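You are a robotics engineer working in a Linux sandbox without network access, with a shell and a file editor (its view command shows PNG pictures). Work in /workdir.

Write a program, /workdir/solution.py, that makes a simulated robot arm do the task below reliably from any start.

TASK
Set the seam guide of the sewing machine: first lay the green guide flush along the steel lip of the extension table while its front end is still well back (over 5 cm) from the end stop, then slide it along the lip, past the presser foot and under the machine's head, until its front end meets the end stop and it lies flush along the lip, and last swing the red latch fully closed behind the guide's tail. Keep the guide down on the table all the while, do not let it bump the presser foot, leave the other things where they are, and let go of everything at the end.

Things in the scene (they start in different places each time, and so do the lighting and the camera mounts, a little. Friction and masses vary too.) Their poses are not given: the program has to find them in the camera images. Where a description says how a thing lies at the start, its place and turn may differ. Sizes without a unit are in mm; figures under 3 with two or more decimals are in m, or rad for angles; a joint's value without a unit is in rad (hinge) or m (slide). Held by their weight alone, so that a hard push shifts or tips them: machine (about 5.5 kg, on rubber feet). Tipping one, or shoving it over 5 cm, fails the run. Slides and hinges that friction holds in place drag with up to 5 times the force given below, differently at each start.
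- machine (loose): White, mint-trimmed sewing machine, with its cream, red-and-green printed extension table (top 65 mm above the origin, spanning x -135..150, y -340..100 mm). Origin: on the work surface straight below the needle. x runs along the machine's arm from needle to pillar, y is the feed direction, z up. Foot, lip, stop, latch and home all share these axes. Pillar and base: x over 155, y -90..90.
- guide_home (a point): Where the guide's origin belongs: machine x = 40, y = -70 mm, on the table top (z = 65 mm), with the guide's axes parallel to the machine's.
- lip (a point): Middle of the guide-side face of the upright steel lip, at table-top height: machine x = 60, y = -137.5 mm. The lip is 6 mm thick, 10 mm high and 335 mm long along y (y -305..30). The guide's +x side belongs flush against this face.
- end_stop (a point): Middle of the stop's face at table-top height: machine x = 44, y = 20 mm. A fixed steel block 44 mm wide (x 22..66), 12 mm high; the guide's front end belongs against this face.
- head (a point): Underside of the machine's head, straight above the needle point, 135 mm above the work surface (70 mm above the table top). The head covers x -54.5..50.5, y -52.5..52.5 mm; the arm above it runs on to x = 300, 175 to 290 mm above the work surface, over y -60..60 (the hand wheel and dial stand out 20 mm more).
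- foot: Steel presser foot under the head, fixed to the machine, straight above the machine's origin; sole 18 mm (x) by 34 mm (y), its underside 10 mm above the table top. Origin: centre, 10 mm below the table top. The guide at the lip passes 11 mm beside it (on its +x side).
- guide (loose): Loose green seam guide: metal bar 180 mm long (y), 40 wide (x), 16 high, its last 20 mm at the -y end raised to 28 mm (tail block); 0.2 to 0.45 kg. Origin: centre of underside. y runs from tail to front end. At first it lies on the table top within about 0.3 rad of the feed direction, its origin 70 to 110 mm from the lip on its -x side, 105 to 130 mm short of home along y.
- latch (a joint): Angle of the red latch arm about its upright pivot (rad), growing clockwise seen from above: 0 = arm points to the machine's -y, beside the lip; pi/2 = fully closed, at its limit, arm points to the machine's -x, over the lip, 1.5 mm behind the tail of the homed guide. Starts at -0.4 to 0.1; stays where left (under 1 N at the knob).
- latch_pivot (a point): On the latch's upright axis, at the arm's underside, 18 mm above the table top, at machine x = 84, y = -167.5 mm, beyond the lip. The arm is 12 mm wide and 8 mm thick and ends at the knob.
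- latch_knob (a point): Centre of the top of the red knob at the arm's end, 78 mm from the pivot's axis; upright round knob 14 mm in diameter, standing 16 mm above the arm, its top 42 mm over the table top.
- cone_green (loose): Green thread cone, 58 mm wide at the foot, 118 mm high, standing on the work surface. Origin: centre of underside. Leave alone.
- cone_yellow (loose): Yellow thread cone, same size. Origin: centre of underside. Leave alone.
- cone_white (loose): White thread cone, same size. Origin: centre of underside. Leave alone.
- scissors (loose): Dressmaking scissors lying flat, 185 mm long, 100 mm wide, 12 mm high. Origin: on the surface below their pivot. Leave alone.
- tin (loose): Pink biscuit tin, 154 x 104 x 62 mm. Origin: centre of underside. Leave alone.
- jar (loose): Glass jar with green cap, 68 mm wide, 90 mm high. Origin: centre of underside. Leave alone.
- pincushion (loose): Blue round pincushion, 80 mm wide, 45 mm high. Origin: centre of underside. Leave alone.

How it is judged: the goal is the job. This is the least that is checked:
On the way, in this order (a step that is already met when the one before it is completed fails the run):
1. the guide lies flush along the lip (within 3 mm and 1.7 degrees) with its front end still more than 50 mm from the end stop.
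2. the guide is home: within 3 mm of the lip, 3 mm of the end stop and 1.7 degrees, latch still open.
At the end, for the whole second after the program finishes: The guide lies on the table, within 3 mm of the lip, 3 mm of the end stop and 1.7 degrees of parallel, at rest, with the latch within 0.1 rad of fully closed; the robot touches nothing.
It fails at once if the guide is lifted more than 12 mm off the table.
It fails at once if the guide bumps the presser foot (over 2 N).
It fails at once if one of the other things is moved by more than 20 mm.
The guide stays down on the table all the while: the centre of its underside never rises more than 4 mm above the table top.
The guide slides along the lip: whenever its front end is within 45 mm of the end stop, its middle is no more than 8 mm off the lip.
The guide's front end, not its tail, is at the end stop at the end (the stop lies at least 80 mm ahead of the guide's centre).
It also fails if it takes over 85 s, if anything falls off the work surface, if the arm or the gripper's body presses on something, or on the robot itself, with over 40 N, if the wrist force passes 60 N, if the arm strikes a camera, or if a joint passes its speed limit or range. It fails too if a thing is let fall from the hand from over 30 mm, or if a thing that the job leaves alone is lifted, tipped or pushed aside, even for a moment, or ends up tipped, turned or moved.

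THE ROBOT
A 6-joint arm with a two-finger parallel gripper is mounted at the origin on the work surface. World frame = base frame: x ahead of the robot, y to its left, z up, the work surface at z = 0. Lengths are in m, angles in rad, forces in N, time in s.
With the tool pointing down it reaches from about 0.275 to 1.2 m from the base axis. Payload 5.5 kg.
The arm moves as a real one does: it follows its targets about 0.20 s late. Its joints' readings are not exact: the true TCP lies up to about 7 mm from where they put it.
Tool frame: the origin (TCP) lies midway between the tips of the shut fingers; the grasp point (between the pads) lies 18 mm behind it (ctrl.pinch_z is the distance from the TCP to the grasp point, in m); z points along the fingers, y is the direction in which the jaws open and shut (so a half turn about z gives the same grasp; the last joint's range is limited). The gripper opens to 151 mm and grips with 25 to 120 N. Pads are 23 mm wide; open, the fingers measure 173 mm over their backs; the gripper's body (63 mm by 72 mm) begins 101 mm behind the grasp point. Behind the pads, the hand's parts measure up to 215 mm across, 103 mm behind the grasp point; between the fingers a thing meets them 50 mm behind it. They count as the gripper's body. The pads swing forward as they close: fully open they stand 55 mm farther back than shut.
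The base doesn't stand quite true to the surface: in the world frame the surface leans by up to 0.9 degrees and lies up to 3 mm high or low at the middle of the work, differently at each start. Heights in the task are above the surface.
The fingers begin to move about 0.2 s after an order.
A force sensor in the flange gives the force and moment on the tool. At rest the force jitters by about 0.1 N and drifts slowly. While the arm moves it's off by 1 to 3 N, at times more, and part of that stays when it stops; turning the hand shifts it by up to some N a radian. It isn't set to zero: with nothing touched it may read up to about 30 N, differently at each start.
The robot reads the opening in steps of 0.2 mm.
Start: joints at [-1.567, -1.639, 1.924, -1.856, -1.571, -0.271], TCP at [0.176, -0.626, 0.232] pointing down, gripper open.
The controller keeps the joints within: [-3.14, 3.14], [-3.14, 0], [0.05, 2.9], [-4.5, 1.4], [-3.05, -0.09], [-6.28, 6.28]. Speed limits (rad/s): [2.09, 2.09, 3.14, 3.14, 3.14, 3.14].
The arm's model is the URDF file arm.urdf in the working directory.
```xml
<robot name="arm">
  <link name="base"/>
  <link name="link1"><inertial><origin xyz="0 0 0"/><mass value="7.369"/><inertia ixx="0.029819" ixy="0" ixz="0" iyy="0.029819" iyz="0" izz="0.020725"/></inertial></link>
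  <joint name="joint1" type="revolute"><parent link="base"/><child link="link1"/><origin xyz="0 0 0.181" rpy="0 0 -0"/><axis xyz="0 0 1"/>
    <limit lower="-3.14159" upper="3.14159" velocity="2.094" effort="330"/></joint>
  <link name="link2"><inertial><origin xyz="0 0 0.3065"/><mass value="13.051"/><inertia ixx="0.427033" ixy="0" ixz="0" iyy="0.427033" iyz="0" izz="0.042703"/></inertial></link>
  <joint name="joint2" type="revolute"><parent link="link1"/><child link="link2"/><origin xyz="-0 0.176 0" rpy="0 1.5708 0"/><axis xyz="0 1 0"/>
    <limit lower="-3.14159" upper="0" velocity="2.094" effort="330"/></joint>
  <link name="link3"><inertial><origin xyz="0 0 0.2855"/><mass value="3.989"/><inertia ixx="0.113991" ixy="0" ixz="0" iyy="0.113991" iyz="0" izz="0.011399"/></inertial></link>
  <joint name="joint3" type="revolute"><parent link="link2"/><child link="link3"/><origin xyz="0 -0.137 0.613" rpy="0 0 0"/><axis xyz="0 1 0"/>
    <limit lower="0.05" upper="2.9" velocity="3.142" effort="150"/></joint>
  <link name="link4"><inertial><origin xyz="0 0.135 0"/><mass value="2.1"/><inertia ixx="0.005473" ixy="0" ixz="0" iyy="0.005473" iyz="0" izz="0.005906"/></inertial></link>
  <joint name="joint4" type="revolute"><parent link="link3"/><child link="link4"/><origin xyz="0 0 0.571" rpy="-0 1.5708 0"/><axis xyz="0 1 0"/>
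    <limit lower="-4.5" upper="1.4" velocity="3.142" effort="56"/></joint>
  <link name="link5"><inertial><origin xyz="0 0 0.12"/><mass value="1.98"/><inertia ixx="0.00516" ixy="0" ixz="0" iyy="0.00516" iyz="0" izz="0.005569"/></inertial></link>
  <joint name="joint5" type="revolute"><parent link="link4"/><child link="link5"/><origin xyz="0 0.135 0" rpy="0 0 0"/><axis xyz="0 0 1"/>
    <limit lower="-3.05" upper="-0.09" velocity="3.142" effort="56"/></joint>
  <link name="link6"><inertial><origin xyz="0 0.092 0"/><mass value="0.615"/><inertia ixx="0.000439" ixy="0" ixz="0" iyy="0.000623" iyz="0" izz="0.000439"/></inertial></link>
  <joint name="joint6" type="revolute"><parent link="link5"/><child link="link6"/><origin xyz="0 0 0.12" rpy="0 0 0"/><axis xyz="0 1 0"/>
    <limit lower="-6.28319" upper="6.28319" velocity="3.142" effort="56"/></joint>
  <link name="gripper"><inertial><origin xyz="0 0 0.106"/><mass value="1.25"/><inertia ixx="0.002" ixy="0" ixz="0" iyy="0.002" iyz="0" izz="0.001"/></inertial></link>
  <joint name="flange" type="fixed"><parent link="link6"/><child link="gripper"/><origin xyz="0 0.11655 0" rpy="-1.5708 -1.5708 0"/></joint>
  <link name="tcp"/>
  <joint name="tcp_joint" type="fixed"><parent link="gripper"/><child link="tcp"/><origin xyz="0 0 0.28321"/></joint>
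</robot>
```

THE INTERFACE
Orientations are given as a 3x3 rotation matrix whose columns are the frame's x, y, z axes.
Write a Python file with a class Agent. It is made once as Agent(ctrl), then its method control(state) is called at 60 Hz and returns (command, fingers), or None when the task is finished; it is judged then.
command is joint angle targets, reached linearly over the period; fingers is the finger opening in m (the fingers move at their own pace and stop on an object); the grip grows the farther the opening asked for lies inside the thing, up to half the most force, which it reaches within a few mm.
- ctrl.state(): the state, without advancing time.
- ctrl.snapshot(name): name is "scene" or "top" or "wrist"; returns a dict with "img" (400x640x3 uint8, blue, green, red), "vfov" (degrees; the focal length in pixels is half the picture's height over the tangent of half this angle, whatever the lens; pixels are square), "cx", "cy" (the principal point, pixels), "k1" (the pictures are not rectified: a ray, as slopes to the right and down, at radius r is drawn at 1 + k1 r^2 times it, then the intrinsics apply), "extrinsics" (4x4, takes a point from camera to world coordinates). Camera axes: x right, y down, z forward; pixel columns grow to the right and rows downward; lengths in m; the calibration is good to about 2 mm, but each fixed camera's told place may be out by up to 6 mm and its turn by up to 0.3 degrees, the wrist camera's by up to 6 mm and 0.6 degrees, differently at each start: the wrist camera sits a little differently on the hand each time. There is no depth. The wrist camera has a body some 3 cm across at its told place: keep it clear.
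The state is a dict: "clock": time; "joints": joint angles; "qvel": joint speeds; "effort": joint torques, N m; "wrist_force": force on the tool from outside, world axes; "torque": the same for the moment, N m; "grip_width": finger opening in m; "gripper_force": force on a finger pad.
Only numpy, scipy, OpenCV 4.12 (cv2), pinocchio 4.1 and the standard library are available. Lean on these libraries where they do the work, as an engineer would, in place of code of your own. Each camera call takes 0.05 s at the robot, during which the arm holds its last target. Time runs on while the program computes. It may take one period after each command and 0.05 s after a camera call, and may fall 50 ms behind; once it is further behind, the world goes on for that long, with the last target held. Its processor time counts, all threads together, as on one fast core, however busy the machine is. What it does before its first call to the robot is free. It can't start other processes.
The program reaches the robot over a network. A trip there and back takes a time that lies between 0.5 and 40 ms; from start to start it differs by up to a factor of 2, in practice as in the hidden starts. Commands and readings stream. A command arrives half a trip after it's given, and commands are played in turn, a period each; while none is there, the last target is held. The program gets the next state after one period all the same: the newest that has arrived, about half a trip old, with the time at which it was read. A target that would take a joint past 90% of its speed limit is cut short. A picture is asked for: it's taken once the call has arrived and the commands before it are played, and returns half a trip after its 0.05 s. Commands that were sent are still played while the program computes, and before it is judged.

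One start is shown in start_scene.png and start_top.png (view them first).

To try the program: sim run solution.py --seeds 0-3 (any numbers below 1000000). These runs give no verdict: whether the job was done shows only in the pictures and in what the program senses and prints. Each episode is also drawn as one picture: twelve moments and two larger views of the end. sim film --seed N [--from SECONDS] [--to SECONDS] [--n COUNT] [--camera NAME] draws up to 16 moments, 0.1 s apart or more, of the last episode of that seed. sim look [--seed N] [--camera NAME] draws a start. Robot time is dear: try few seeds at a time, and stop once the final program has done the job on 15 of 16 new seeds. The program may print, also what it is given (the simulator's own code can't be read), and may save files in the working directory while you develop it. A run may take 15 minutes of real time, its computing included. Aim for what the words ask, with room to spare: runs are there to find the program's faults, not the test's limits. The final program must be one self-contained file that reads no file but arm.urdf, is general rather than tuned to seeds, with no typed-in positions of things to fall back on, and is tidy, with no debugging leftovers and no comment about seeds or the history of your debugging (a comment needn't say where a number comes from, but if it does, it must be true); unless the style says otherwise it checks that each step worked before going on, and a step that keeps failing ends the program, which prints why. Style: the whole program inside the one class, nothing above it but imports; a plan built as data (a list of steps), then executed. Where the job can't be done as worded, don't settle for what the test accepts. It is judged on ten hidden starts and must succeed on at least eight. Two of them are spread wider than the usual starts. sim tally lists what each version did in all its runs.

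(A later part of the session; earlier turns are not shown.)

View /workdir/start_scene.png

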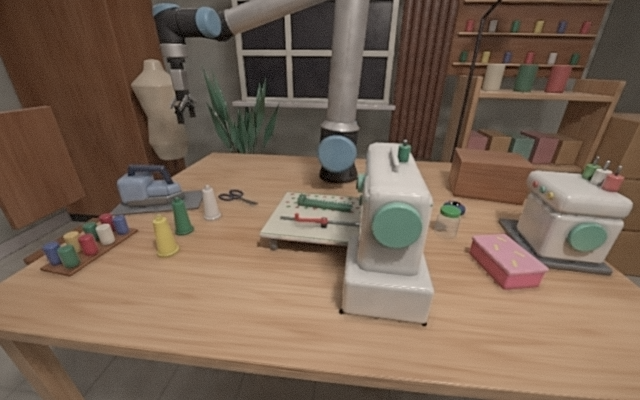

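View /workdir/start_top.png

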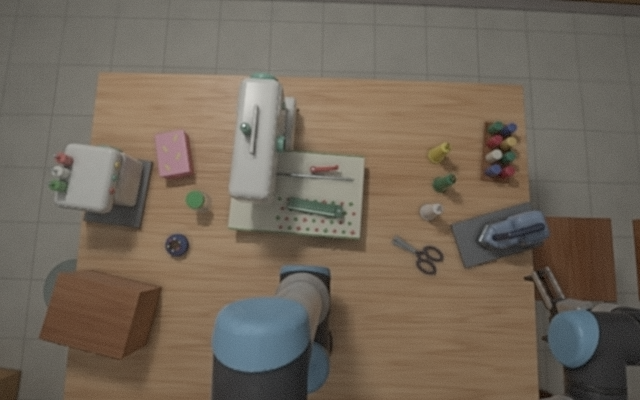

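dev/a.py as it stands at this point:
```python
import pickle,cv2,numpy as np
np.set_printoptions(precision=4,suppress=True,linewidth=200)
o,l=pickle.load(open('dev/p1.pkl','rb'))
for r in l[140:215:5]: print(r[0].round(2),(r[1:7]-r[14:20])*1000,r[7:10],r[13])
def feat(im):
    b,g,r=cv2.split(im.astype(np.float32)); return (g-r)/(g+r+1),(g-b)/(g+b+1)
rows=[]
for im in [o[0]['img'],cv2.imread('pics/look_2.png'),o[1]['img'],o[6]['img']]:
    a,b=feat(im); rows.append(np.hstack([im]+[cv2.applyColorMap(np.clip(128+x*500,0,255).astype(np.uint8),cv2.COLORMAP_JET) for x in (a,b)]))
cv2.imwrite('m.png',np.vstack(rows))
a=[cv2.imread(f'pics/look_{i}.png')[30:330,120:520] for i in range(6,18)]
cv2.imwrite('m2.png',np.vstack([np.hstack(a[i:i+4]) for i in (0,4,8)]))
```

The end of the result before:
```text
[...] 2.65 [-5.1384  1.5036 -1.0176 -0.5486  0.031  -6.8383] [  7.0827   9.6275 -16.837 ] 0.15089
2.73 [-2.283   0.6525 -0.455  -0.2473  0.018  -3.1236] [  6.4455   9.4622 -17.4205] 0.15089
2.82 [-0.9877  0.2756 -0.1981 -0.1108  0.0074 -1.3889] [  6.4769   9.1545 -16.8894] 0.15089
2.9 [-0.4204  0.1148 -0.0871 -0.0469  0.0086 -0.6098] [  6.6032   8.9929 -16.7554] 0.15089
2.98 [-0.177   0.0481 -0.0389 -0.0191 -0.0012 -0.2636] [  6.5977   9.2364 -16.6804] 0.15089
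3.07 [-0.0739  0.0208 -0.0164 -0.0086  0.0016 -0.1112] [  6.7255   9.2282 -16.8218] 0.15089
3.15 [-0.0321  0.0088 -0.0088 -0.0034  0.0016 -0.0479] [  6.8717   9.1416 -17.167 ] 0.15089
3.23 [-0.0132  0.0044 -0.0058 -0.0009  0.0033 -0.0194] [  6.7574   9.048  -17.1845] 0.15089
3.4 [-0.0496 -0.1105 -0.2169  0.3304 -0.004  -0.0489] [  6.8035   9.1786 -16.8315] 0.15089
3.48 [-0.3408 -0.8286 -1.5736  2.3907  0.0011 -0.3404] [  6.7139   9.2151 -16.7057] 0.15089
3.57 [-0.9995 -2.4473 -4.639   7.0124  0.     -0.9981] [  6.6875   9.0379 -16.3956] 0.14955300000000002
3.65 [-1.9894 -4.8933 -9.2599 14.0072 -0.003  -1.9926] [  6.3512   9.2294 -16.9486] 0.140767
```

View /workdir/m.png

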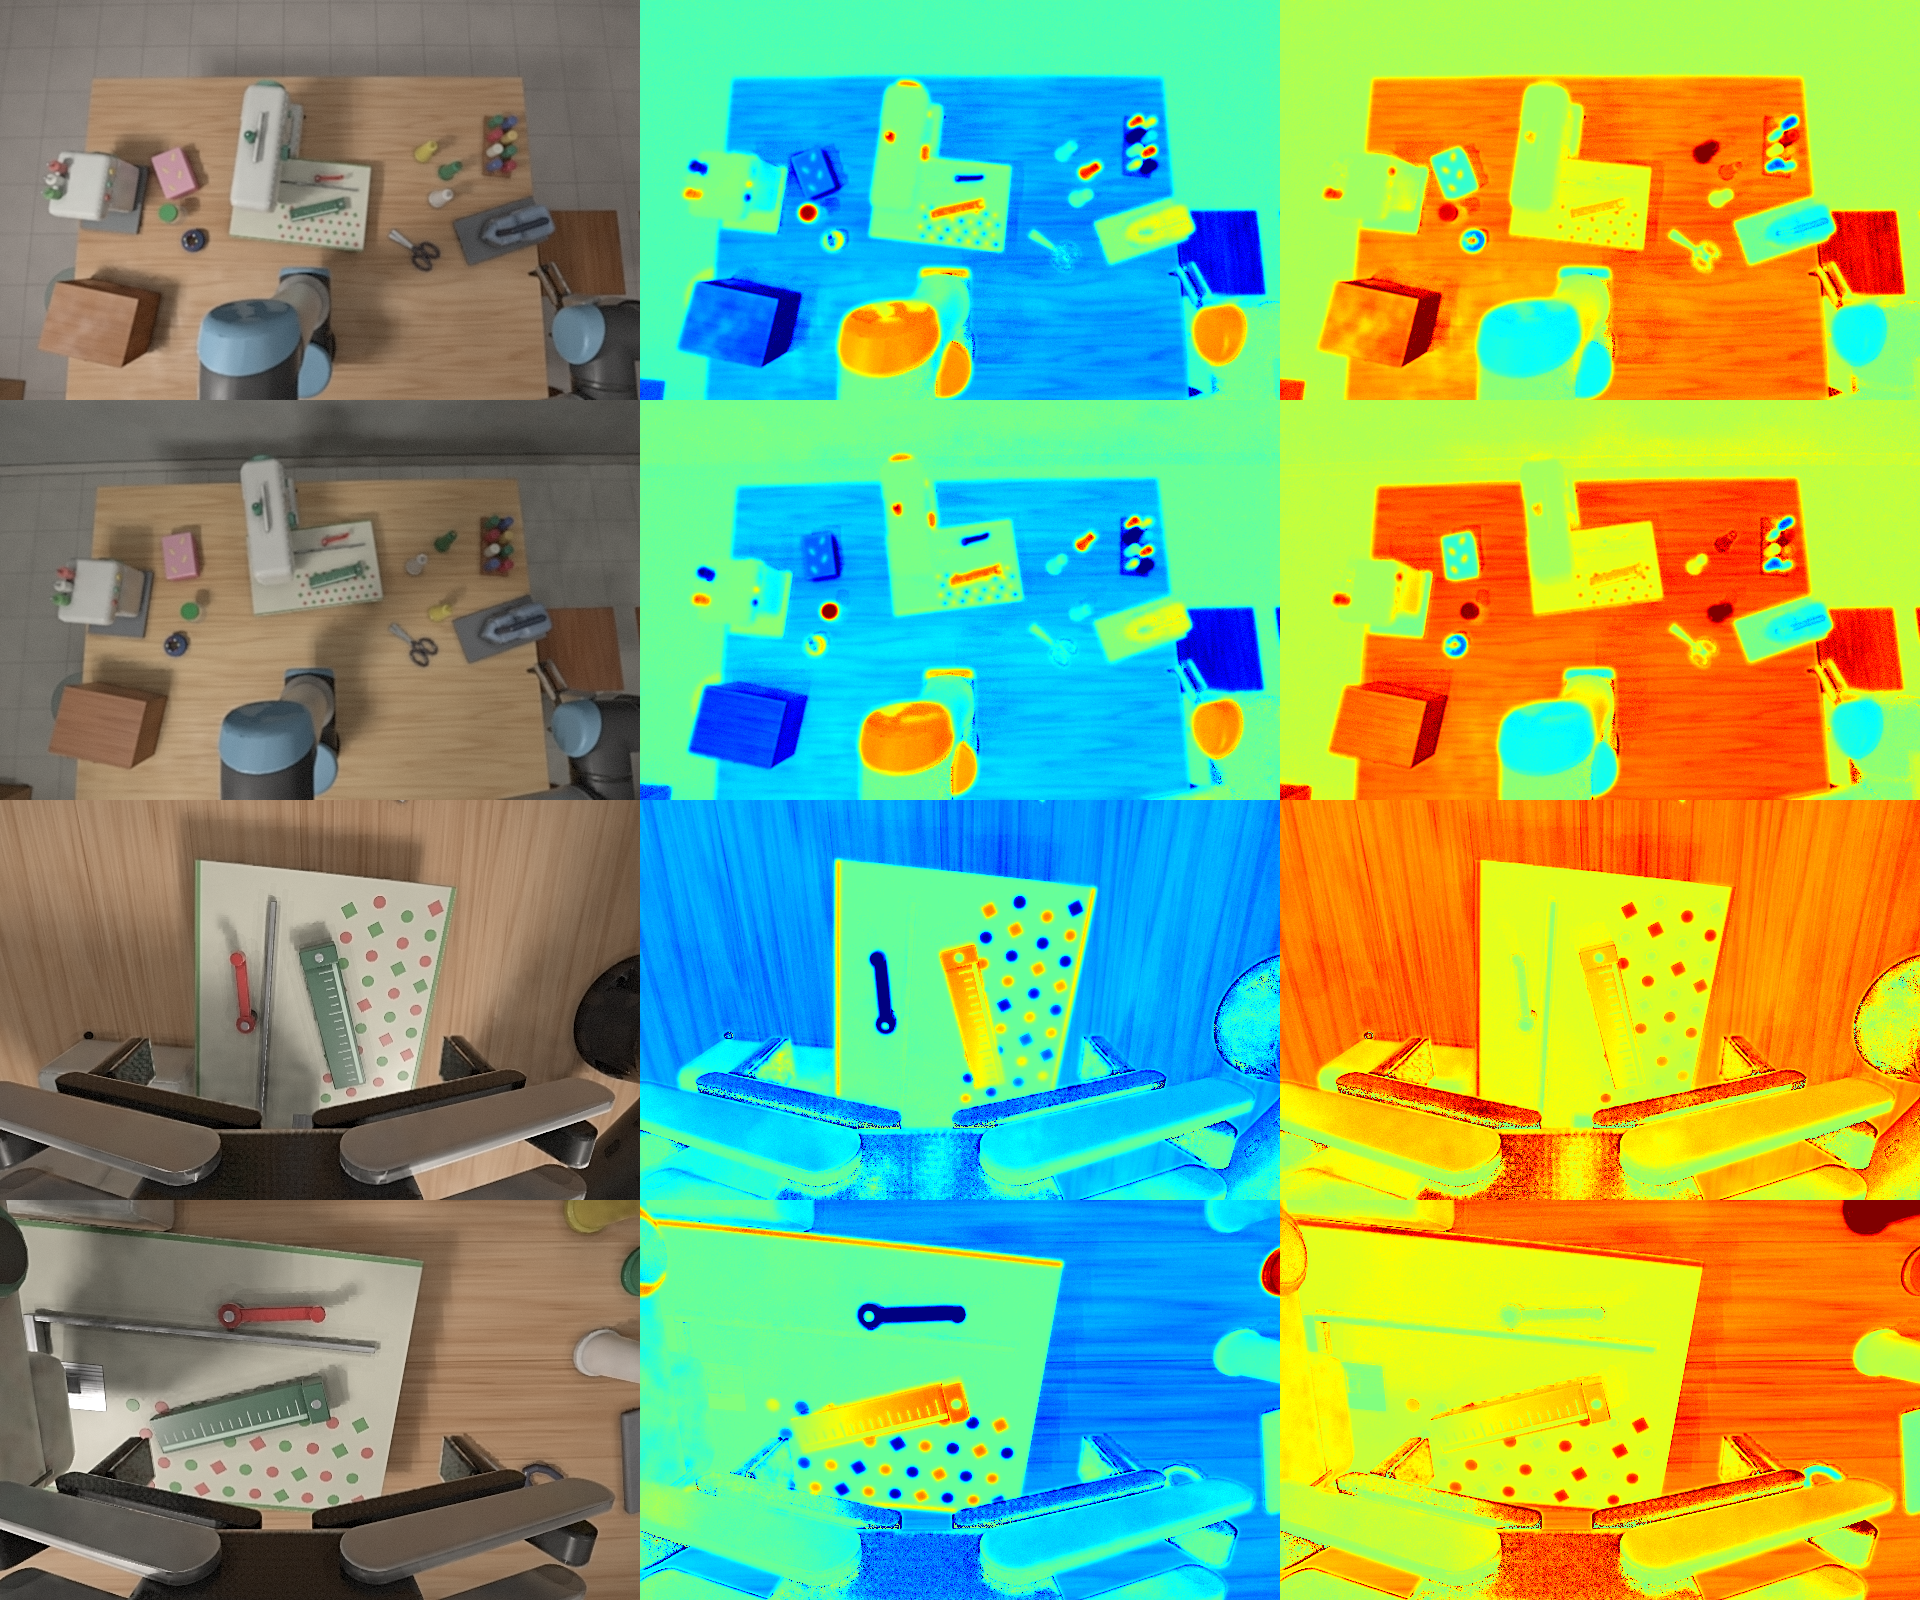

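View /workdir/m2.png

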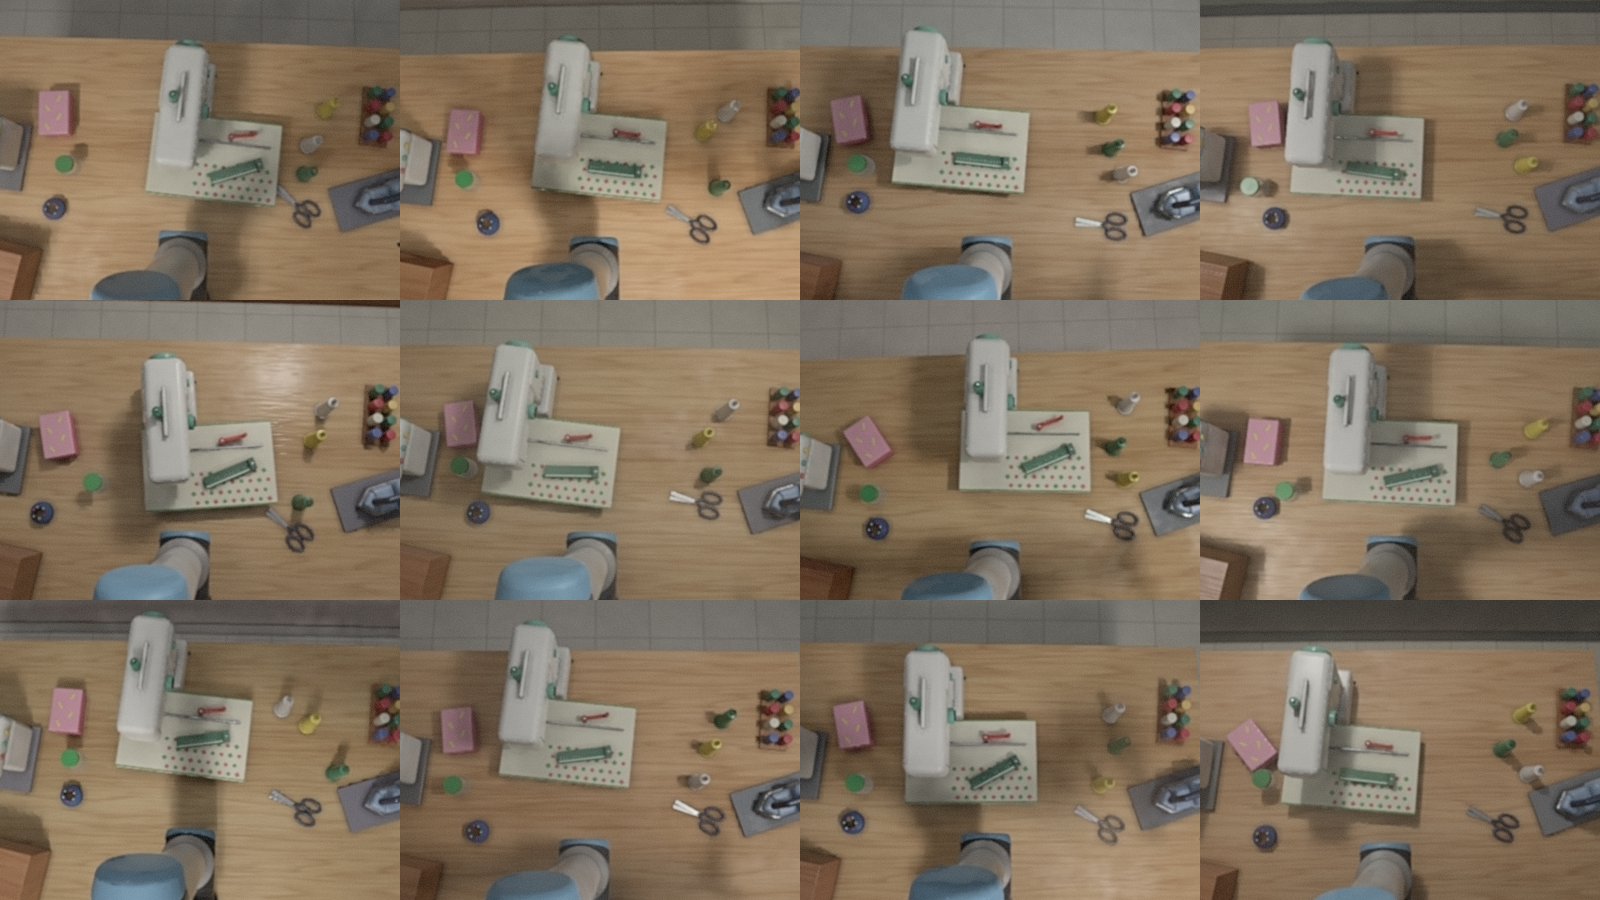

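```bash
cd /workdir; cat > solution.py <<'E'
from collections import deque

import cv2
import numpy as np
import pinocchio as pin
from scipy.ndimage import gaussian_filter1d, map_coordinates
from scipy.optimize import least_squares


class Agent:
    """Sets the seam guide by pushing it, so that it never leaves the table.

    The top camera finds the machine roughly. Wrist pictures of the table's edges then give the
    machine's pose and the wrist camera's true mount, and a touch gives the table's height. Each
    push ends on a felt contact and is checked in a new picture.

    Lengths are in m and angles in rad. The table frame is the machine's frame raised to the table
    top. A hand pose is (x, y, height of the fingertips, yaw) in that frame, fingers down; at yaw 0
    the jaws open along x and the camera is on the -y side.
    """

    # The machine and the guide.
    TABLE_HEIGHT = 0.065
    TABLE_X = (-0.135, 0.150)
    TABLE_Y = (-0.340, 0.100)
    IN_SIGHT_Y = -0.055  # farther forward the machine's head hides the table
    HOME = np.array([0.040, -0.070])
    HALF_WIDTH, HALF_LENGTH = 0.020, 0.090
    BAR_HEIGHT, TAIL_HEIGHT, TAIL_LENGTH = 0.016, 0.028, 0.020
    PIVOT = np.array([0.084, -0.1675])
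    LATCH_LENGTH, LATCH_TOP, KNOB_RADIUS = 0.078, 0.026, 0.007
    LATCH_SHUT = np.pi / 2

    # The hand.
    OPEN, FORK, SHUT = 0.151, 0.090, 0.0
    PAD_HALF_WIDTH, FINGER_THICKNESS = 0.0115, 0.011
    FINGER_LINK = 0.0793  # swing radius that sets the pads back 55 mm when fully open
    ACROSS = -np.pi / 2  # yaw with the jaws along y and the camera on the -x side

    # Motion.
    PERIOD = 1 / 60
    HOVER, SKIM = 0.060, 0.005  # fingertip heights: clear of everything on the table; pushing
    CREEP_SPEED, CREEP_SPAN = 0.004, 0.005
    CONTACT_FORCE, BLOCKED_FORCE = 5.0, 18.0
    LAST_START = 72.0  # no attempt begins later than this (s)

    SURVEY_POSES = [(0.005, -0.210, 0.290, np.pi / 2),
                    (0.010, -0.215, 0.150, 0.0),
                    (0.020, -0.210, 0.270, ACROSS)]
    CHECK_POSE = (0.095, -0.205, 0.210, ACROSS)

    class StepFailed(Exception):
        """An attempt at a step did not work; the message says why."""

    def __init__(self, ctrl):
        cv2.setNumThreads(1)
        self.model = pin.buildModelFromUrdf("arm.urdf")
        self.data = self.model.createData()
        self.tcp = self.model.getFrameId("tcp")
        self.ctrl = ctrl
        self.state = None
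        self.forces = deque(maxlen=3)
        self.q = None  # joint targets
        self.opening = self.OPEN  # finger target
        self.hand = None  # hand pose target
        self.table = None  # table frame in the world
        self.mount_error = np.eye(4)  # true wrist camera in the frame of the told one
        self.height_error = 0.0  # felt table top above the seen one
        self.guide = None  # x, y, yaw in the table frame
        self.latch = None  # angle
        self.plan = [
            {"name": "find the machine", "tries": 3, "actions": [self.find_machine]},
            {"name": "survey the table", "tries": 2, "actions": [self.survey]},
            {"name": "feel the table top", "tries": 2, "actions": [self.feel_table]},
            {"name": "lay the guide along the lip", "tries": 3,
             "actions": [self.push_to_lip, self.inspect], "check": self.check_flush},
            {"name": "slide the guide to the end stop", "tries": 3,
             "actions": [self.push_to_stop, self.inspect], "check": self.check_home},
            {"name": "close the latch", "tries": 3,
             "actions": [self.push_latch, self.inspect], "check": self.check_latched},
        ]
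        self.program = self.execute()

    def control(self, state):
        self.state = state
        self.forces.append(np.array(state["wrist_force"]))
        if self.q is None:
            self.q = np.array(state["joints"])
        return next(self.program, None)

    # ---------------------------------------------------------------- the plan's execution

    def execute(self):
        for step in self.plan:
            if not (yield from self.attempt(step)):
                print(f"Stopped: could not {step['name']}.")
                return
        print("Done: the guide is home and the latch is closed.")

    def attempt(self, step):
        """Tries a step until it works or its tries are used up; returns whether it worked."""
        for _ in range(step["tries"]):
            if self.state["clock"] > self.LAST_START:
                print(f"{step['name']}: no time is left")
                break
            try:
                for action in step["actions"]:
                    yield from action()
                if "check" in step:
                    step["check"]()
                return True
            except self.StepFailed as why:
                print(f"{step['name']}: {why}")
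                yield from self.rise()
        return False

    def require(self, condition, why):
        if not condition:
            raise self.StepFailed(why)

    # ---------------------------------------------------------------- steps

    def find_machine(self):
        """Finds the table in the top picture: a pale rectangle with wood on three sides."""
        yield from self.hold(0.05)
        view = self.take_picture("top")
        xs, ys = np.arange(0.0, 1.1, 0.005), np.arange(-0.7, 0.7, 0.005)
        wood = self.plan_view(view, view["wood"], np.eye(4), xs, ys, self.TABLE_HEIGHT)
        (x0, x1), (y0, y1), band = self.TABLE_X, self.TABLE_Y, 0.035
        inside = [(x0, x1, y0, y1)]
        outside = [(x0 - band, x0, y0, y1), (x0, x1, y0 - band, y0), (x1, x1 + band, y0, -0.11)]
        pale = -np.clip(np.nan_to_num(wood), 0.08, 0.22)
        pose, contrast = self.match(pale, xs, ys, inside, outside)
        self.require(contrast > 0.05, "the top picture does not show the extension table")
        self.table = self.planar(*pose, z=self.TABLE_HEIGHT)

    def survey(self):
        """Looks from three sides; fits the table, the camera's mount, the guide and the latch."""
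        views = []
        for pose in self.SURVEY_POSES:
            views.append((yield from self.look_from(pose)))
        self.fit_table(views, calibrate=True)
        self.fit_guide(views)
        self.fit_latch(views)

    def feel_table(self):
        """Touches the table beside the guide, since the pictures give its height only roughly."""
        x, y = self.fork_start()
        yield from self.travel((x, y, self.HOVER, self.ACROSS), self.FORK)
        yield from self.line(z=0.010, speed=0.07)
        touch = yield from self.creep_to(z=-0.012)
        self.require(touch is not None, "the fingers did not meet the table")
        yield from self.line(z=touch[2] + self.SKIM, speed=0.03, guarded=False)
        self.height_error += touch[2]
        self.hand[2] -= touch[2]

    def push_to_lip(self):
        """Pushes the guide's side with the parted fingers, which squares it against the lip."""
        x, y = self.fork_start()
        if self.hand[2] >= self.HOVER:
            yield from self.travel((x, y, self.HOVER, self.ACROSS), self.FORK)
            yield from self.line(z=self.SKIM, speed=0.05)
        end = self.HOME[0] - self.HALF_WIDTH - self.PAD_HALF_WIDTH
        yield from self.line(x=end - self.CREEP_SPAN, speed=0.035)
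        touch = yield from self.creep_to(x=end + self.CREEP_SPAN)
        yield from self.line(x=end - 0.012, speed=0.03, guarded=False)
        self.contacted = touch is not None

    def push_to_stop(self):
        """Pushes the tail with the shut fingers.

        Pushing on the side away from the lip turns the front end into the lip, and the fingers'
        slight drift towards the lip keeps the tail against it too.
        """
        tail_y = self.guide[1] - self.HALF_LENGTH
        x = self.guide[0] - self.HALF_WIDTH + 0.002
        end = self.HOME[1] - self.HALF_LENGTH - self.FINGER_THICKNESS
        start = tail_y - self.FINGER_THICKNESS - 0.010
        yield from self.travel((x, start, self.HOVER, self.ACROSS), self.SHUT)
        yield from self.line(z=self.SKIM, speed=0.05)
        yield from self.line(x=self.HOME[0] - self.HALF_WIDTH + 0.007, y=end - self.CREEP_SPAN, speed=0.035)
        touch = yield from self.creep_to(y=end + self.CREEP_SPAN)
        yield from self.line(y=end - 0.012, speed=0.03, guarded=False)
        self.contacted = touch is not None

    def push_latch(self):
        """Pushes the knob round its arc with the back of a finger, up to the latch's limit."""
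        span = self.CREEP_SPAN / self.LATCH_LENGTH
        start = self.latch - 2 * span
        yield from self.travel(self.behind_knob(start, self.HOVER), self.SHUT)
        yield from self.line(z=self.LATCH_TOP + 0.002, speed=0.05)
        yield from self.sweep(self.arc(start, self.LATCH_SHUT - span), speed=0.045)
        touch = yield from self.creep(self.arc(self.LATCH_SHUT - span, self.LATCH_SHUT + span))
        yield from self.line(y=self.hand[1] - 0.012, speed=0.03, guarded=False)
        self.contacted = touch is not None

    def inspect(self):
        """Lifts the hand away and measures the table, the guide and the latch again."""
        yield from self.rise()
        views = [(yield from self.look_from(self.CHECK_POSE))]
        self.fit_table(views, calibrate=False)
        self.fit_guide(views)
        self.fit_latch(views)

    def check_flush(self):
        gap, turn = self.HOME[0] - self.guide[0], np.degrees(self.guide[2])
        self.require(abs(gap) < 0.002 and abs(turn) < 1.0,
                     f"the guide is {gap * 1e3:.1f} mm off the lip and turned {turn:.1f} degrees")

    def check_home(self):
        self.check_flush()
        gap = self.HOME[1] - self.guide[1]
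        self.require(abs(gap) < 0.002, f"the guide is {gap * 1e3:.1f} mm short of the end stop")

    def check_latched(self):
        self.check_home()
        gap = self.LATCH_SHUT - self.latch
        self.require(abs(gap) < 0.05, f"the latch is {gap:.2f} rad short of closed")

    def fork_start(self):
        """Where the parted fingers stand clear of the guide's -x side, astride its middle."""
        x, y, yaw = self.guide
        reach = self.FORK / 2 + self.FINGER_THICKNESS
        side = x - self.HALF_WIDTH / np.cos(yaw) - reach * abs(np.tan(yaw))
        return side - self.PAD_HALF_WIDTH - 0.008, y

    def behind_knob(self, angle, z):
        """The hand pose in which a shut finger's back touches the knob at this latch angle."""
        outward = np.array([-np.sin(angle), -np.cos(angle)])
        forward = np.array([-np.cos(angle), np.sin(angle)])
        xy = self.PIVOT + self.LATCH_LENGTH * outward - (self.KNOB_RADIUS + self.FINGER_THICKNESS) * forward
        return np.array([*xy, z, -angle])

    def arc(self, start, end):
        z = self.hand[2]
        return lambda u: self.behind_knob(start + u * (end - start), z)

    # ---------------------------------------------------------------- motion

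    @staticmethod
    def planar(x, y, yaw, z=0.0):
        return pin.SE3(pin.rpy.rpyToMatrix(0.0, 0.0, yaw), np.array([x, y, z])).homogeneous

    @staticmethod
    def ease(u):
        return u * u * (3 - 2 * u)

    def forward(self, q):
        pin.framesForwardKinematics(self.model, self.data, q)
        return self.data.oMf[self.tcp].homogeneous

    def tip_offset(self):
        """How much higher a hand pose's z is than the TCP stands in the table frame."""
        setback = self.FINGER_LINK - np.sqrt(self.FINGER_LINK ** 2 - (self.opening / 2) ** 2)
        return setback - self.height_error

    def joints_for(self, hand):
        x, y, z, yaw = hand
        down = np.array([[0, -1, 0, 0], [-1, 0, 0, 0], [0, 0, -1, 0], [0, 0, 0, 1]])
        goal = self.table @ self.planar(x, y, yaw, z - self.tip_offset()) @ down
        q = self.q.copy()
        for _ in range(60):
            now = self.forward(q)
            error = np.r_[goal[:3, 3] - now[:3, 3], pin.log3(goal[:3, :3] @ now[:3, :3].T)]
            if np.abs(error).max() < 1e-6:
                return q
            jacobian = pin.computeFrameJacobian(self.model, self.data, q, self.tcp, pin.LOCAL_WORLD_ALIGNED)
            step = np.linalg.solve(jacobian, error)
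            q += step * min(1.0, 0.25 / np.abs(step).max())
        raise self.StepFailed("the arm cannot reach the place")

    def tips(self):
        """Where the joints' readings put the fingertips, in the table frame."""
        tcp = np.linalg.solve(self.table, self.forward(np.array(self.state["joints"]))[:, 3])
        return tcp[:3] + [0, 0, self.tip_offset()]

    def force(self):
        return self.table[:3, :3].T @ np.mean(self.forces, axis=0)

    def hold(self, seconds):
        for _ in range(round(seconds / self.PERIOD)):
            yield self.q, self.opening

    def settle(self, tolerance):
        """Waits until the joints and the fingers have caught up with their targets."""
        for _ in range(round(3.0 / self.PERIOD)):
            if (np.abs(self.q - self.state["joints"]).max() < tolerance
                    and abs(self.opening - self.state["grip_width"]) < 0.002):
                return
            yield self.q, self.opening
        raise self.StepFailed("the arm or the fingers did not arrive")

    def travel(self, hand, opening):
        """Moves through free space, in joint space."""
        self.opening = opening
        start, goal = self.q, self.joints_for(hand)
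        distance = np.linalg.norm(self.forward(goal)[:3, 3] - self.forward(start)[:3, 3])
        seconds = 0.4 + max(np.max(np.abs(goal - start) / [0.7, 0.7, 1, 1, 1, 1.5]), distance / 0.35)
        for u in np.linspace(0, 1, round(seconds / self.PERIOD))[1:]:
            self.q = start + self.ease(u) * (goal - start)
            yield self.q, self.opening
        self.hand = np.array(hand, float)
        yield from self.settle(0.002)

    def straight(self, x=None, y=None, z=None):
        """The path from the present hand pose to one with the given coordinates changed."""
        start = self.hand.copy()
        end = np.array([old if new is None else new for old, new in zip(start, (x, y, z, None))])
        return lambda u: start + u * (end - start)

    @staticmethod
    def length(path):
        points = np.array([path(u)[:3] for u in np.linspace(0, 1, 9)])
        return np.linalg.norm(np.diff(points, axis=0), axis=1).sum()

    def steer(self, hand):
        self.hand, self.q = hand, self.joints_for(hand)
        return self.q, self.opening

    def line(self, speed, guarded=True, **goal):
        yield from self.sweep(self.straight(**goal), speed, guarded)

    def sweep(self, path, speed, guarded=True):
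        """Follows a path at the given mean speed; if guarded, backs off when something blocks it."""
        rest = self.force()
        seconds = 0.2 + self.length(path) / speed
        trail = []
        for u in np.linspace(0, 1, round(seconds / self.PERIOD))[1:]:
            trail.append(path(self.ease(u)))
            yield self.steer(trail[-1])
            if guarded and np.linalg.norm(self.force() - rest) > self.BLOCKED_FORCE:
                for hand in trail[:-46:-3]:
                    yield self.steer(hand)
                raise self.StepFailed("something blocks the hand")

    def creep_to(self, **goal):
        return (yield from self.creep(self.straight(**goal)))

    def creep(self, path):
        """Follows a path slowly until it meets resistance; returns the tips' place there, or None."""
        yield from self.hold(0.35)
        rest = self.force()
        heading = path(1.0)[:3] - path(0.0)[:3]
        heading /= np.linalg.norm(heading)
        for u in np.linspace(0, 1, round(self.length(path) / self.CREEP_SPEED / self.PERIOD)):
            yield self.steer(path(u))
            if (rest - self.force()) @ heading > self.CONTACT_FORCE:
                return self.tips()
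        return None

    def rise(self):
        if self.hand is not None and self.hand[2] < self.HOVER:
            yield from self.line(z=self.HOVER, speed=0.12, guarded=False)

    # ---------------------------------------------------------------- pictures

    def look_from(self, hand):
        yield from self.travel(hand, self.OPEN)
        yield from self.settle(0.0003)
        return self.take_picture("wrist")

    def take_picture(self, name):
        """A picture's calibration and colour maps; rows that the open hand may hide are left out."""
        shot = self.ctrl.snapshot(name)
        blue, green, red = cv2.split(shot["img"].astype(np.float32))
        rows = len(blue)
        focal = rows / 2 / np.tan(np.radians(shot["vfov"]) / 2)
        view = {
            "wrist": name == "wrist",
            "told": np.array(shot["extrinsics"]),
            "matrix": np.array([[focal, 0, shot["cx"]], [0, focal, shot["cy"]], [0, 0, 1]]),
            "distortion": np.array([shot["k1"], 0, 0, 0]),
            "rows": rows,
            "chroma": green - red,
            "green": (green - red) / (green + red + 1),
            "wood": (red - blue) / (red + blue + 1),
        }
        if view["wrist"]:
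            fingertip = np.array([[self.PAD_HALF_WIDTH, 0, -0.055]])
            view["rows"] = int(self.project(view, self.forward(self.q), fingertip)[0, 1]) - 14
        return view

    def camera(self, view):
        return view["told"] @ self.mount_error if view["wrist"] else view["told"]

    def project(self, view, frame, points):
        """The pixels of points (..., 3) given in a frame."""
        to_camera = np.linalg.solve(self.camera(view), frame)
        rays = points @ to_camera[:3, :3].T + to_camera[:3, 3]
        slopes = rays[..., :2] / rays[..., 2:]
        slopes *= 1 + view["distortion"][0] * np.sum(slopes ** 2, axis=-1, keepdims=True)
        return slopes * view["matrix"][0, 0] + view["matrix"][:2, 2]

    def sample(self, view, image, frame, points):
        """A colour map's values at points given in a frame; NaN where they are out of sight."""
        pixels = self.project(view, frame, points)
        return map_coordinates(image[:view["rows"]], [pixels[..., 1], pixels[..., 0]], order=1, cval=np.nan)

    def plan_view(self, view, image, frame, xs, ys, z):
        x, y = np.meshgrid(xs, ys)
        return self.sample(view, image, frame, np.dstack([x, y, np.full_like(x, z)]))

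    def match(self, image, xs, ys, inside, outside):
        """Finds the pose (x, y, yaw) at which a plan view is highest in some rectangles and lowest
        in others; returns it and that contrast. A rectangle is (x0, x1, y0, y1)."""
        cell = xs[1] - xs[0]
        half = int(1.2 * np.abs(inside + outside).max() / cell)
        u, v = np.meshgrid(*[np.arange(-half, half + 1) * cell] * 2)
        best = (None, -np.inf)
        for yaw in np.arange(-0.7, 0.71, 0.035):
            x, y = np.cos(yaw) * u + np.sin(yaw) * v, np.cos(yaw) * v - np.sin(yaw) * u
            high, low = (np.any([(x0 <= x) & (x < x1) & (y0 <= y) & (y < y1) for x0, x1, y0, y1 in boxes], axis=0)
                         for boxes in (inside, outside))
            kernel = (high / high.sum() - low / low.sum()).astype(np.float32)
            score = cv2.filter2D(image, -1, kernel, borderType=cv2.BORDER_REPLICATE)
            _, contrast, _, (column, row) = cv2.minMaxLoc(score)
            if contrast > best[1]:
                best = (np.array([xs[column], ys[row], yaw]), contrast)
        return best

    def trace_edges(self, view, image, frame, points, normals, reach, least_drop):
        """Looks across an outline, given as points with outward normals, for a colour map's
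        steepest drop. Returns the points where one is seen, their normals and the camera rays."""
        spacing = 0.0005
        offsets = np.arange(-reach - 0.003, reach + 0.003, spacing)
        profiles = self.sample(view, image, frame, points[:, None] + offsets[:, None] * normals[:, None])
        drop = -gaussian_filter1d(profiles, 2.5, axis=1, order=1, mode="nearest") / (spacing * 1e3)
        drop = np.nan_to_num(drop)
        peak = 6 + drop[:, 6:-6].argmax(axis=1)
        before, at, after = (drop[np.arange(len(peak)), peak + i] for i in (-1, 0, 1))
        seen = (at > least_drop) & (at > before) & (at > after) & (before > 0) & (after > 0)
        if not seen.any():
            return points[seen], normals[seen], points[seen]
        shift = 0.5 * (before - after)[seen] / (before - 2 * at + after)[seen]
        found = points[seen] + (offsets[peak[seen]] + shift * spacing)[:, None] * normals[seen]
        to_camera = np.linalg.solve(self.camera(view), frame)
        return points[seen], normals[seen], found @ to_camera[:3, :3].T + to_camera[:3, 3]

    @staticmethod
    def edge_errors(camera, frame, points, normals, rays):
        """How far outside the outline (mm) each ray passes, at the outline's height."""
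        pose = np.linalg.solve(frame, camera)
        eye, rays = pose[:3, 3], rays @ pose[:3, :3].T
        hits = eye + rays * ((points[:, 2] - eye[2]) / rays[:, 2])[:, None]
        return 1e3 * np.sum((hits - points) * normals, axis=1)

    @staticmethod
    def outline(edges, spacing):
        """Points and outward normals along edges, each given as (start, end, normal)."""
        runs = [np.linspace(a, b, int(np.linalg.norm(np.subtract(b, a)) / spacing) + 1) for a, b, _ in edges]
        normals = [np.tile(normal, (len(run), 1)) for run, (_, _, normal) in zip(runs, edges)]
        return np.vstack(runs), np.vstack(normals).astype(float)

    def fit_table(self, views, calibrate):
        """Fits the table frame to the table's side and rear edges. When calibrating, all of its
        pose and the camera's mount are fitted; otherwise only its place and turn in its plane."""
        (x0, x1), y0, y1, inset = self.TABLE_X, self.TABLE_Y[0], -0.120, 0.015
        outline = self.outline([((x0, y0 + inset, 0), (x0, y1, 0), (-1, 0, 0)),
                                ((x1, y0 + inset, 0), (x1, y1, 0), (1, 0, 0)),
                                ((x0 + inset, y0, 0), (x1 - inset, y0, 0), (0, -1, 0))], 0.004)
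        spread = np.array([0.03, 0.03, 0.008, 0.015, 0.015, 0.1] + [0.003] * 3 + [0.005] * 3)
        free = np.arange(12) if calibrate else np.array([0, 1, 5])
        start, mount = self.table, self.mount_error

        def poses(values):
            change = np.zeros(12)
            change[free] = values * spread[free]
            return start @ pin.exp6(change[:6]).homogeneous, mount @ pin.exp6(change[6:]).homogeneous

        def errors(values, traces):
            table, error = poses(values)
            misses = [self.edge_errors(view["told"] @ error, table, *trace) for view, trace in zip(views, traces)]
            return np.concatenate([values, *misses])

        values = np.zeros(len(free))
        for reach, scale in [(0.030, 3.0), (0.008, 1.0), (0.003, 0.7)][0 if calibrate else 1:]:
            traces = [self.trace_edges(view, view["chroma"], self.table, *outline, reach, 1.5) for view in views]
            fit = least_squares(errors, values, args=(traces,), loss="soft_l1", f_scale=scale, max_nfev=15)
            values = fit.x
            self.table, self.mount_error = poses(values)
        self.fit_report = (fit.fun[len(free):], traces, values * spread[free])
        normals = np.vstack([trace[1] for trace in traces])[np.abs(fit.fun[len(free):]) < 1.5]
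        if np.abs(normals[:, :2]).sum(axis=0).min() < (60 if calibrate else 20):
            self.table, self.mount_error = start, mount
            raise self.StepFailed("the wrist pictures do not show the table's edges")

    def guide_outline(self, eye):
        """The guide's silhouette from an eye in its frame: an upright face that is turned to the
        eye ends at its lower edge, one that is turned away ends at its upper edge."""
        w, end = self.HALF_WIDTH, self.HALF_LENGTH
        edges = []
        for sign in (-1, 1):
            z = 0.0 if sign * eye[0] > w else self.BAR_HEIGHT
            edges.append(((sign * w, self.TAIL_LENGTH + 0.008 - end, z), (sign * w, end - 0.005, z), (sign, 0, 0)))
        z = 0.0 if -eye[1] > end else self.TAIL_HEIGHT
        edges.append(((0.005 - w, -end, z), (w - 0.005, -end, z), (0, -1, 0)))
        return self.outline(edges, 0.002)

    def fit_guide(self, views):
        """Finds the guide's rear part as a green bar, then fits its silhouette."""
        xs, ys = np.arange(-0.13, 0.10, 0.002), np.arange(-0.335, 0.0, 0.002)
        plans = np.array([self.plan_view(view, view["green"], self.table, xs, ys, self.BAR_HEIGHT) for view in views])
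        green = np.clip(np.nan_to_num(plans), 0.02, 0.12).sum(axis=0) / len(views)
        w, end, band = self.HALF_WIDTH, self.HALF_LENGTH, 0.012
        inside = [(-w, w, -end, 0.02)]
        outside = [(-w - band, -w, -end, 0.02), (w, w + band, -end, 0.02), (-w, w, -end - 2 * band, -end)]
        pose, contrast = self.match(green, xs, ys, inside, outside)
        self.require(contrast > 0.02, "the wrist pictures do not show the guide")

        def errors(pose, traces):
            frame = self.table @ self.planar(*pose)
            return np.concatenate([self.edge_errors(self.camera(view), frame, *trace)
                                   for view, trace in zip(views, traces)])

        for reach in (0.008, 0.004, 0.003):
            placed = self.planar(*pose)
            frame, traces = self.table @ placed, []
            for view in views:
                points, normals = self.guide_outline(np.linalg.solve(frame, self.camera(view))[:3, 3])
                clear = points @ placed[1, :3] + placed[1, 3] < self.IN_SIGHT_Y
                traces.append(self.trace_edges(view, np.maximum(view["chroma"], 0), frame,
                                               points[clear], normals[clear], reach, 1.5))
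            normals = np.vstack([trace[1] for trace in traces])
            self.require(np.abs(normals[:, :2]).sum(axis=0).min() >= 8, "the guide's outline is not clear")
            fit = least_squares(errors, pose, args=(traces,), loss="cauchy", f_scale=0.8,
                                x_scale=[0.001, 0.001, 0.01], max_nfev=15)
            pose = fit.x
        self.guide_report = (fit.fun, traces, contrast)
        self.guide = pose

    def fit_latch(self, views):
        """Finds the angle at which the latch arm's top face covers the most red."""
        angles = np.arange(-0.9, 1.9, 0.005)
        along, across = (grid.ravel() for grid in np.meshgrid(np.linspace(0.02, 0.065, 16), np.linspace(-0.007, 0.007, 9)))
        sin, cos = np.sin(angles)[:, None], np.cos(angles)[:, None]
        x, y = self.PIVOT[0] - along * sin + across * cos, self.PIVOT[1] - along * cos - across * sin
        points = np.dstack([x, y, np.full_like(x, self.LATCH_TOP - 0.002)])
        red = -np.nan_to_num([self.sample(view, view["green"], self.table, points) for view in views]).mean(axis=(0, 2))
        self.latch_report = red.max()
        self.require(red.max() > 0.12, "the wrist pictures do not show the latch")
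        self.latch = angles[red.argmax()]
E
cat > dev/wrap.txt <<'E'


import pickle, time, os
Base = Agent
class Agent(Base):
    def __init__(s, ctrl):
        s.log=[]; s.shots=[]
        class C:
            def snapshot(_, n):
                a=ctrl.snapshot(n); s.shots.append((n,a,s.q.copy(),s.state['clock'])); return a
        super().__init__(C())
        np.set_printoptions(precision=2,suppress=True,linewidth=200)
    def control(s, st):
        r=super().control(st)
        if s.table is not None and s.hand is not None:
            s.log.append(np.r_[st['clock'],s.hand,s.tips(),s.table[:3,:3].T@st['wrist_force'],st['grip_width']])
        if r is None:
            tag='%06d'%(int(abs(s.shots[0][1]['cx'])*1e6)%1000000)
            print('tag',tag); pickle.dump((s.shots,np.array(s.log)),open(f'/workdir/dev/r_{tag}.pkl','wb'))
        return r
    def fit_latch(s, v):
        super().fit_latch(v)
        print('t=%.1f'%s.state['clock'],'guide mm/deg',np.r_[(s.guide[:2]-s.HOME)*1e3,np.degrees(s.guide[2])],'latch %.3f'%s.latch)
    def fit_table(s, v, calibrate):
        a=s.table.copy(); super().fit_table(v,calibrate)
        if calibrate: print('table',s.table[:3,3]*1e3,'yaw %.2f'%np.arctan2(s.table[1,0],s.table[0,0]),'mount',pin.log6(s.mount_error).vector*1e3)
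        else: print('  table moved',(np.linalg.solve(a,s.table)@[0.04,-0.2,0,1]-[0.04,-0.2,0,1])[:2]*1e3)
    def creep(s, path):
        r=yield from super().creep(path)
        print('  touch t=%.1f'%s.state['clock'],None if r is None else r*1e3); return r
E
cat > dev/run.sh <<'E'
cd /workdir; cat solution.py dev/wrap.txt > dev/logged.py; sim run dev/logged.py --seeds $1
E
cat > dev/off.py <<'E'
import sys,pickle,time,cv2,numpy as np; sys.path.insert(0,'.')
from solution import Agent
import pinocchio as pin
np.set_printoptions(precision=2,suppress=True,linewidth=200)
o,l=pickle.load(open('dev/p1.pkl','rb'))
class C:
    def snapshot(s,n): return s.a
c=C(); A=Agent(c); A.q=o[0]['q']
for f in [None]+list(range(1,5))+list(range(6,18)):
    c.a=dict(o[0]); 
    if f: c.a['img']=cv2.imread(f'pics/look_{f}.png')
    t=time.time(); m=A.match
    def mm(*a): r=m(*a); print(f,r); return r
    A.match=mm; list(A.find_machine()); A.match=m
print(time.time()-t)
c.a=o[0]; list(A.find_machine()); V=[]
for i in (1,6,8):
    c.a=o[i]; A.q=o[i]['q']; V.append(A.take_picture('wrist')); print(V[-1]['rows'])
t=time.time(); A.fit_table(V,True); print(time.time()-t,A.table,A.fit_report[2]*1e3,np.percentile(abs(A.fit_report[0]),[50,80,95]),len(A.fit_report[0]))
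t=time.time(); A.fit_guide(V); print(time.time()-t,A.guide*1e3,np.percentile(abs(A.guide_report[0]),[50,80,95]),A.guide_report[2])
for v in V:
    A.fit_guide([v]); print(A.guide*1e3,A.guide_report[2])
A.fit_latch(V); print(A.latch,A.latch_report)
E
python3 dev/off.py
```

```text
None (array([ 0.48,  0.14, -0.1 ]), 0.1296716034412384)
1 (array([ 0.48,  0.14, -0.1 ]), 0.1295759379863739)
2 (array([0.57, 0.1 , 0.14]), 0.12924006581306458)
3 (array([ 0.56,  0.08, -0.1 ]), 0.12975181639194489)
4 (array([0.56, 0.12, 0.  ]), 0.12931901216506958)
6 (array([ 0.53,  0.03, -0.1 ]), 0.12078840285539627)
7 (array([ 0.55,  0.08, -0.1 ]), 0.12915296852588654)
8 (array([ 0.57,  0.2 , -0.1 ]), 0.12218637764453888)
9 (array([ 0.53,  0.22, -0.03]), 0.11829652637243271)
10 (array([0.48, 0.04, 0.07]), 0.10664762556552887)
11 (array([ 0.53,  0.24, -0.14]), 0.10888335108757019)
12 (array([ 0.55, -0.01, -0.03]), 0.12935002148151398)
13 (array([ 0.51,  0.11, -0.03]), 0.10719013214111328)
14 (array([ 0.61,  0.13, -0.1 ]), 0.12831366062164307)
15 (array([ 0.59,  0.18, -0.1 ]), 0.1311497539281845)
16 (array([0.51, 0.17, 0.  ]), 0.1293615996837616)
17 (array([ 0.49,  0.23, -0.07]), 0.10991634428501129)
0.16301989555358887
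211
211
211
0.04754471778869629 [[ 1.    0.09 -0.01  0.48]
 [-0.09  1.   -0.02  0.14]
 [ 0.    0.02  1.    0.07]
 [ 0.    0.    0.    1.  ]] [ -4.48   4.74   9.14  23.97  -3.73  13.87   3.55  -9.54   0.02  -4.88  -8.16 -13.53] [0.16 0.28 0.41] 277
0.10664010047912598 [ -20.95 -174.7   354.9 ] [0.93 1.79 2.42] 0.051745474338531494
Traceback (most recent call last):
  File "/workdir/dev/off.py", line 22, in <module>
    A.fit_guide([v]); print(A.guide*1e3,A.guide_report[2])
    ~~~~~~~~~~~^^^^^
  File "/workdir/solution.py", line 524, in fit_guide
    self.require(np.abs(normals[:, :2]).sum(axis=0).min() >= 8, "the guide's outline is not clear")
    ~~~~~~~~~~~~^^^^^^^^^^^^^^^^^^^^^^^^^^^^^^^^^^^^^^^^^^^^^^^^^^^^^^^^^^^^^^^^^^^^^^^^^^^^^^^^^^^
  File "/workdir/solution.py", line 119, in require
    raise self.StepFailed(why)
solution.Agent.StepFailed: the guide's outline is not clear
```

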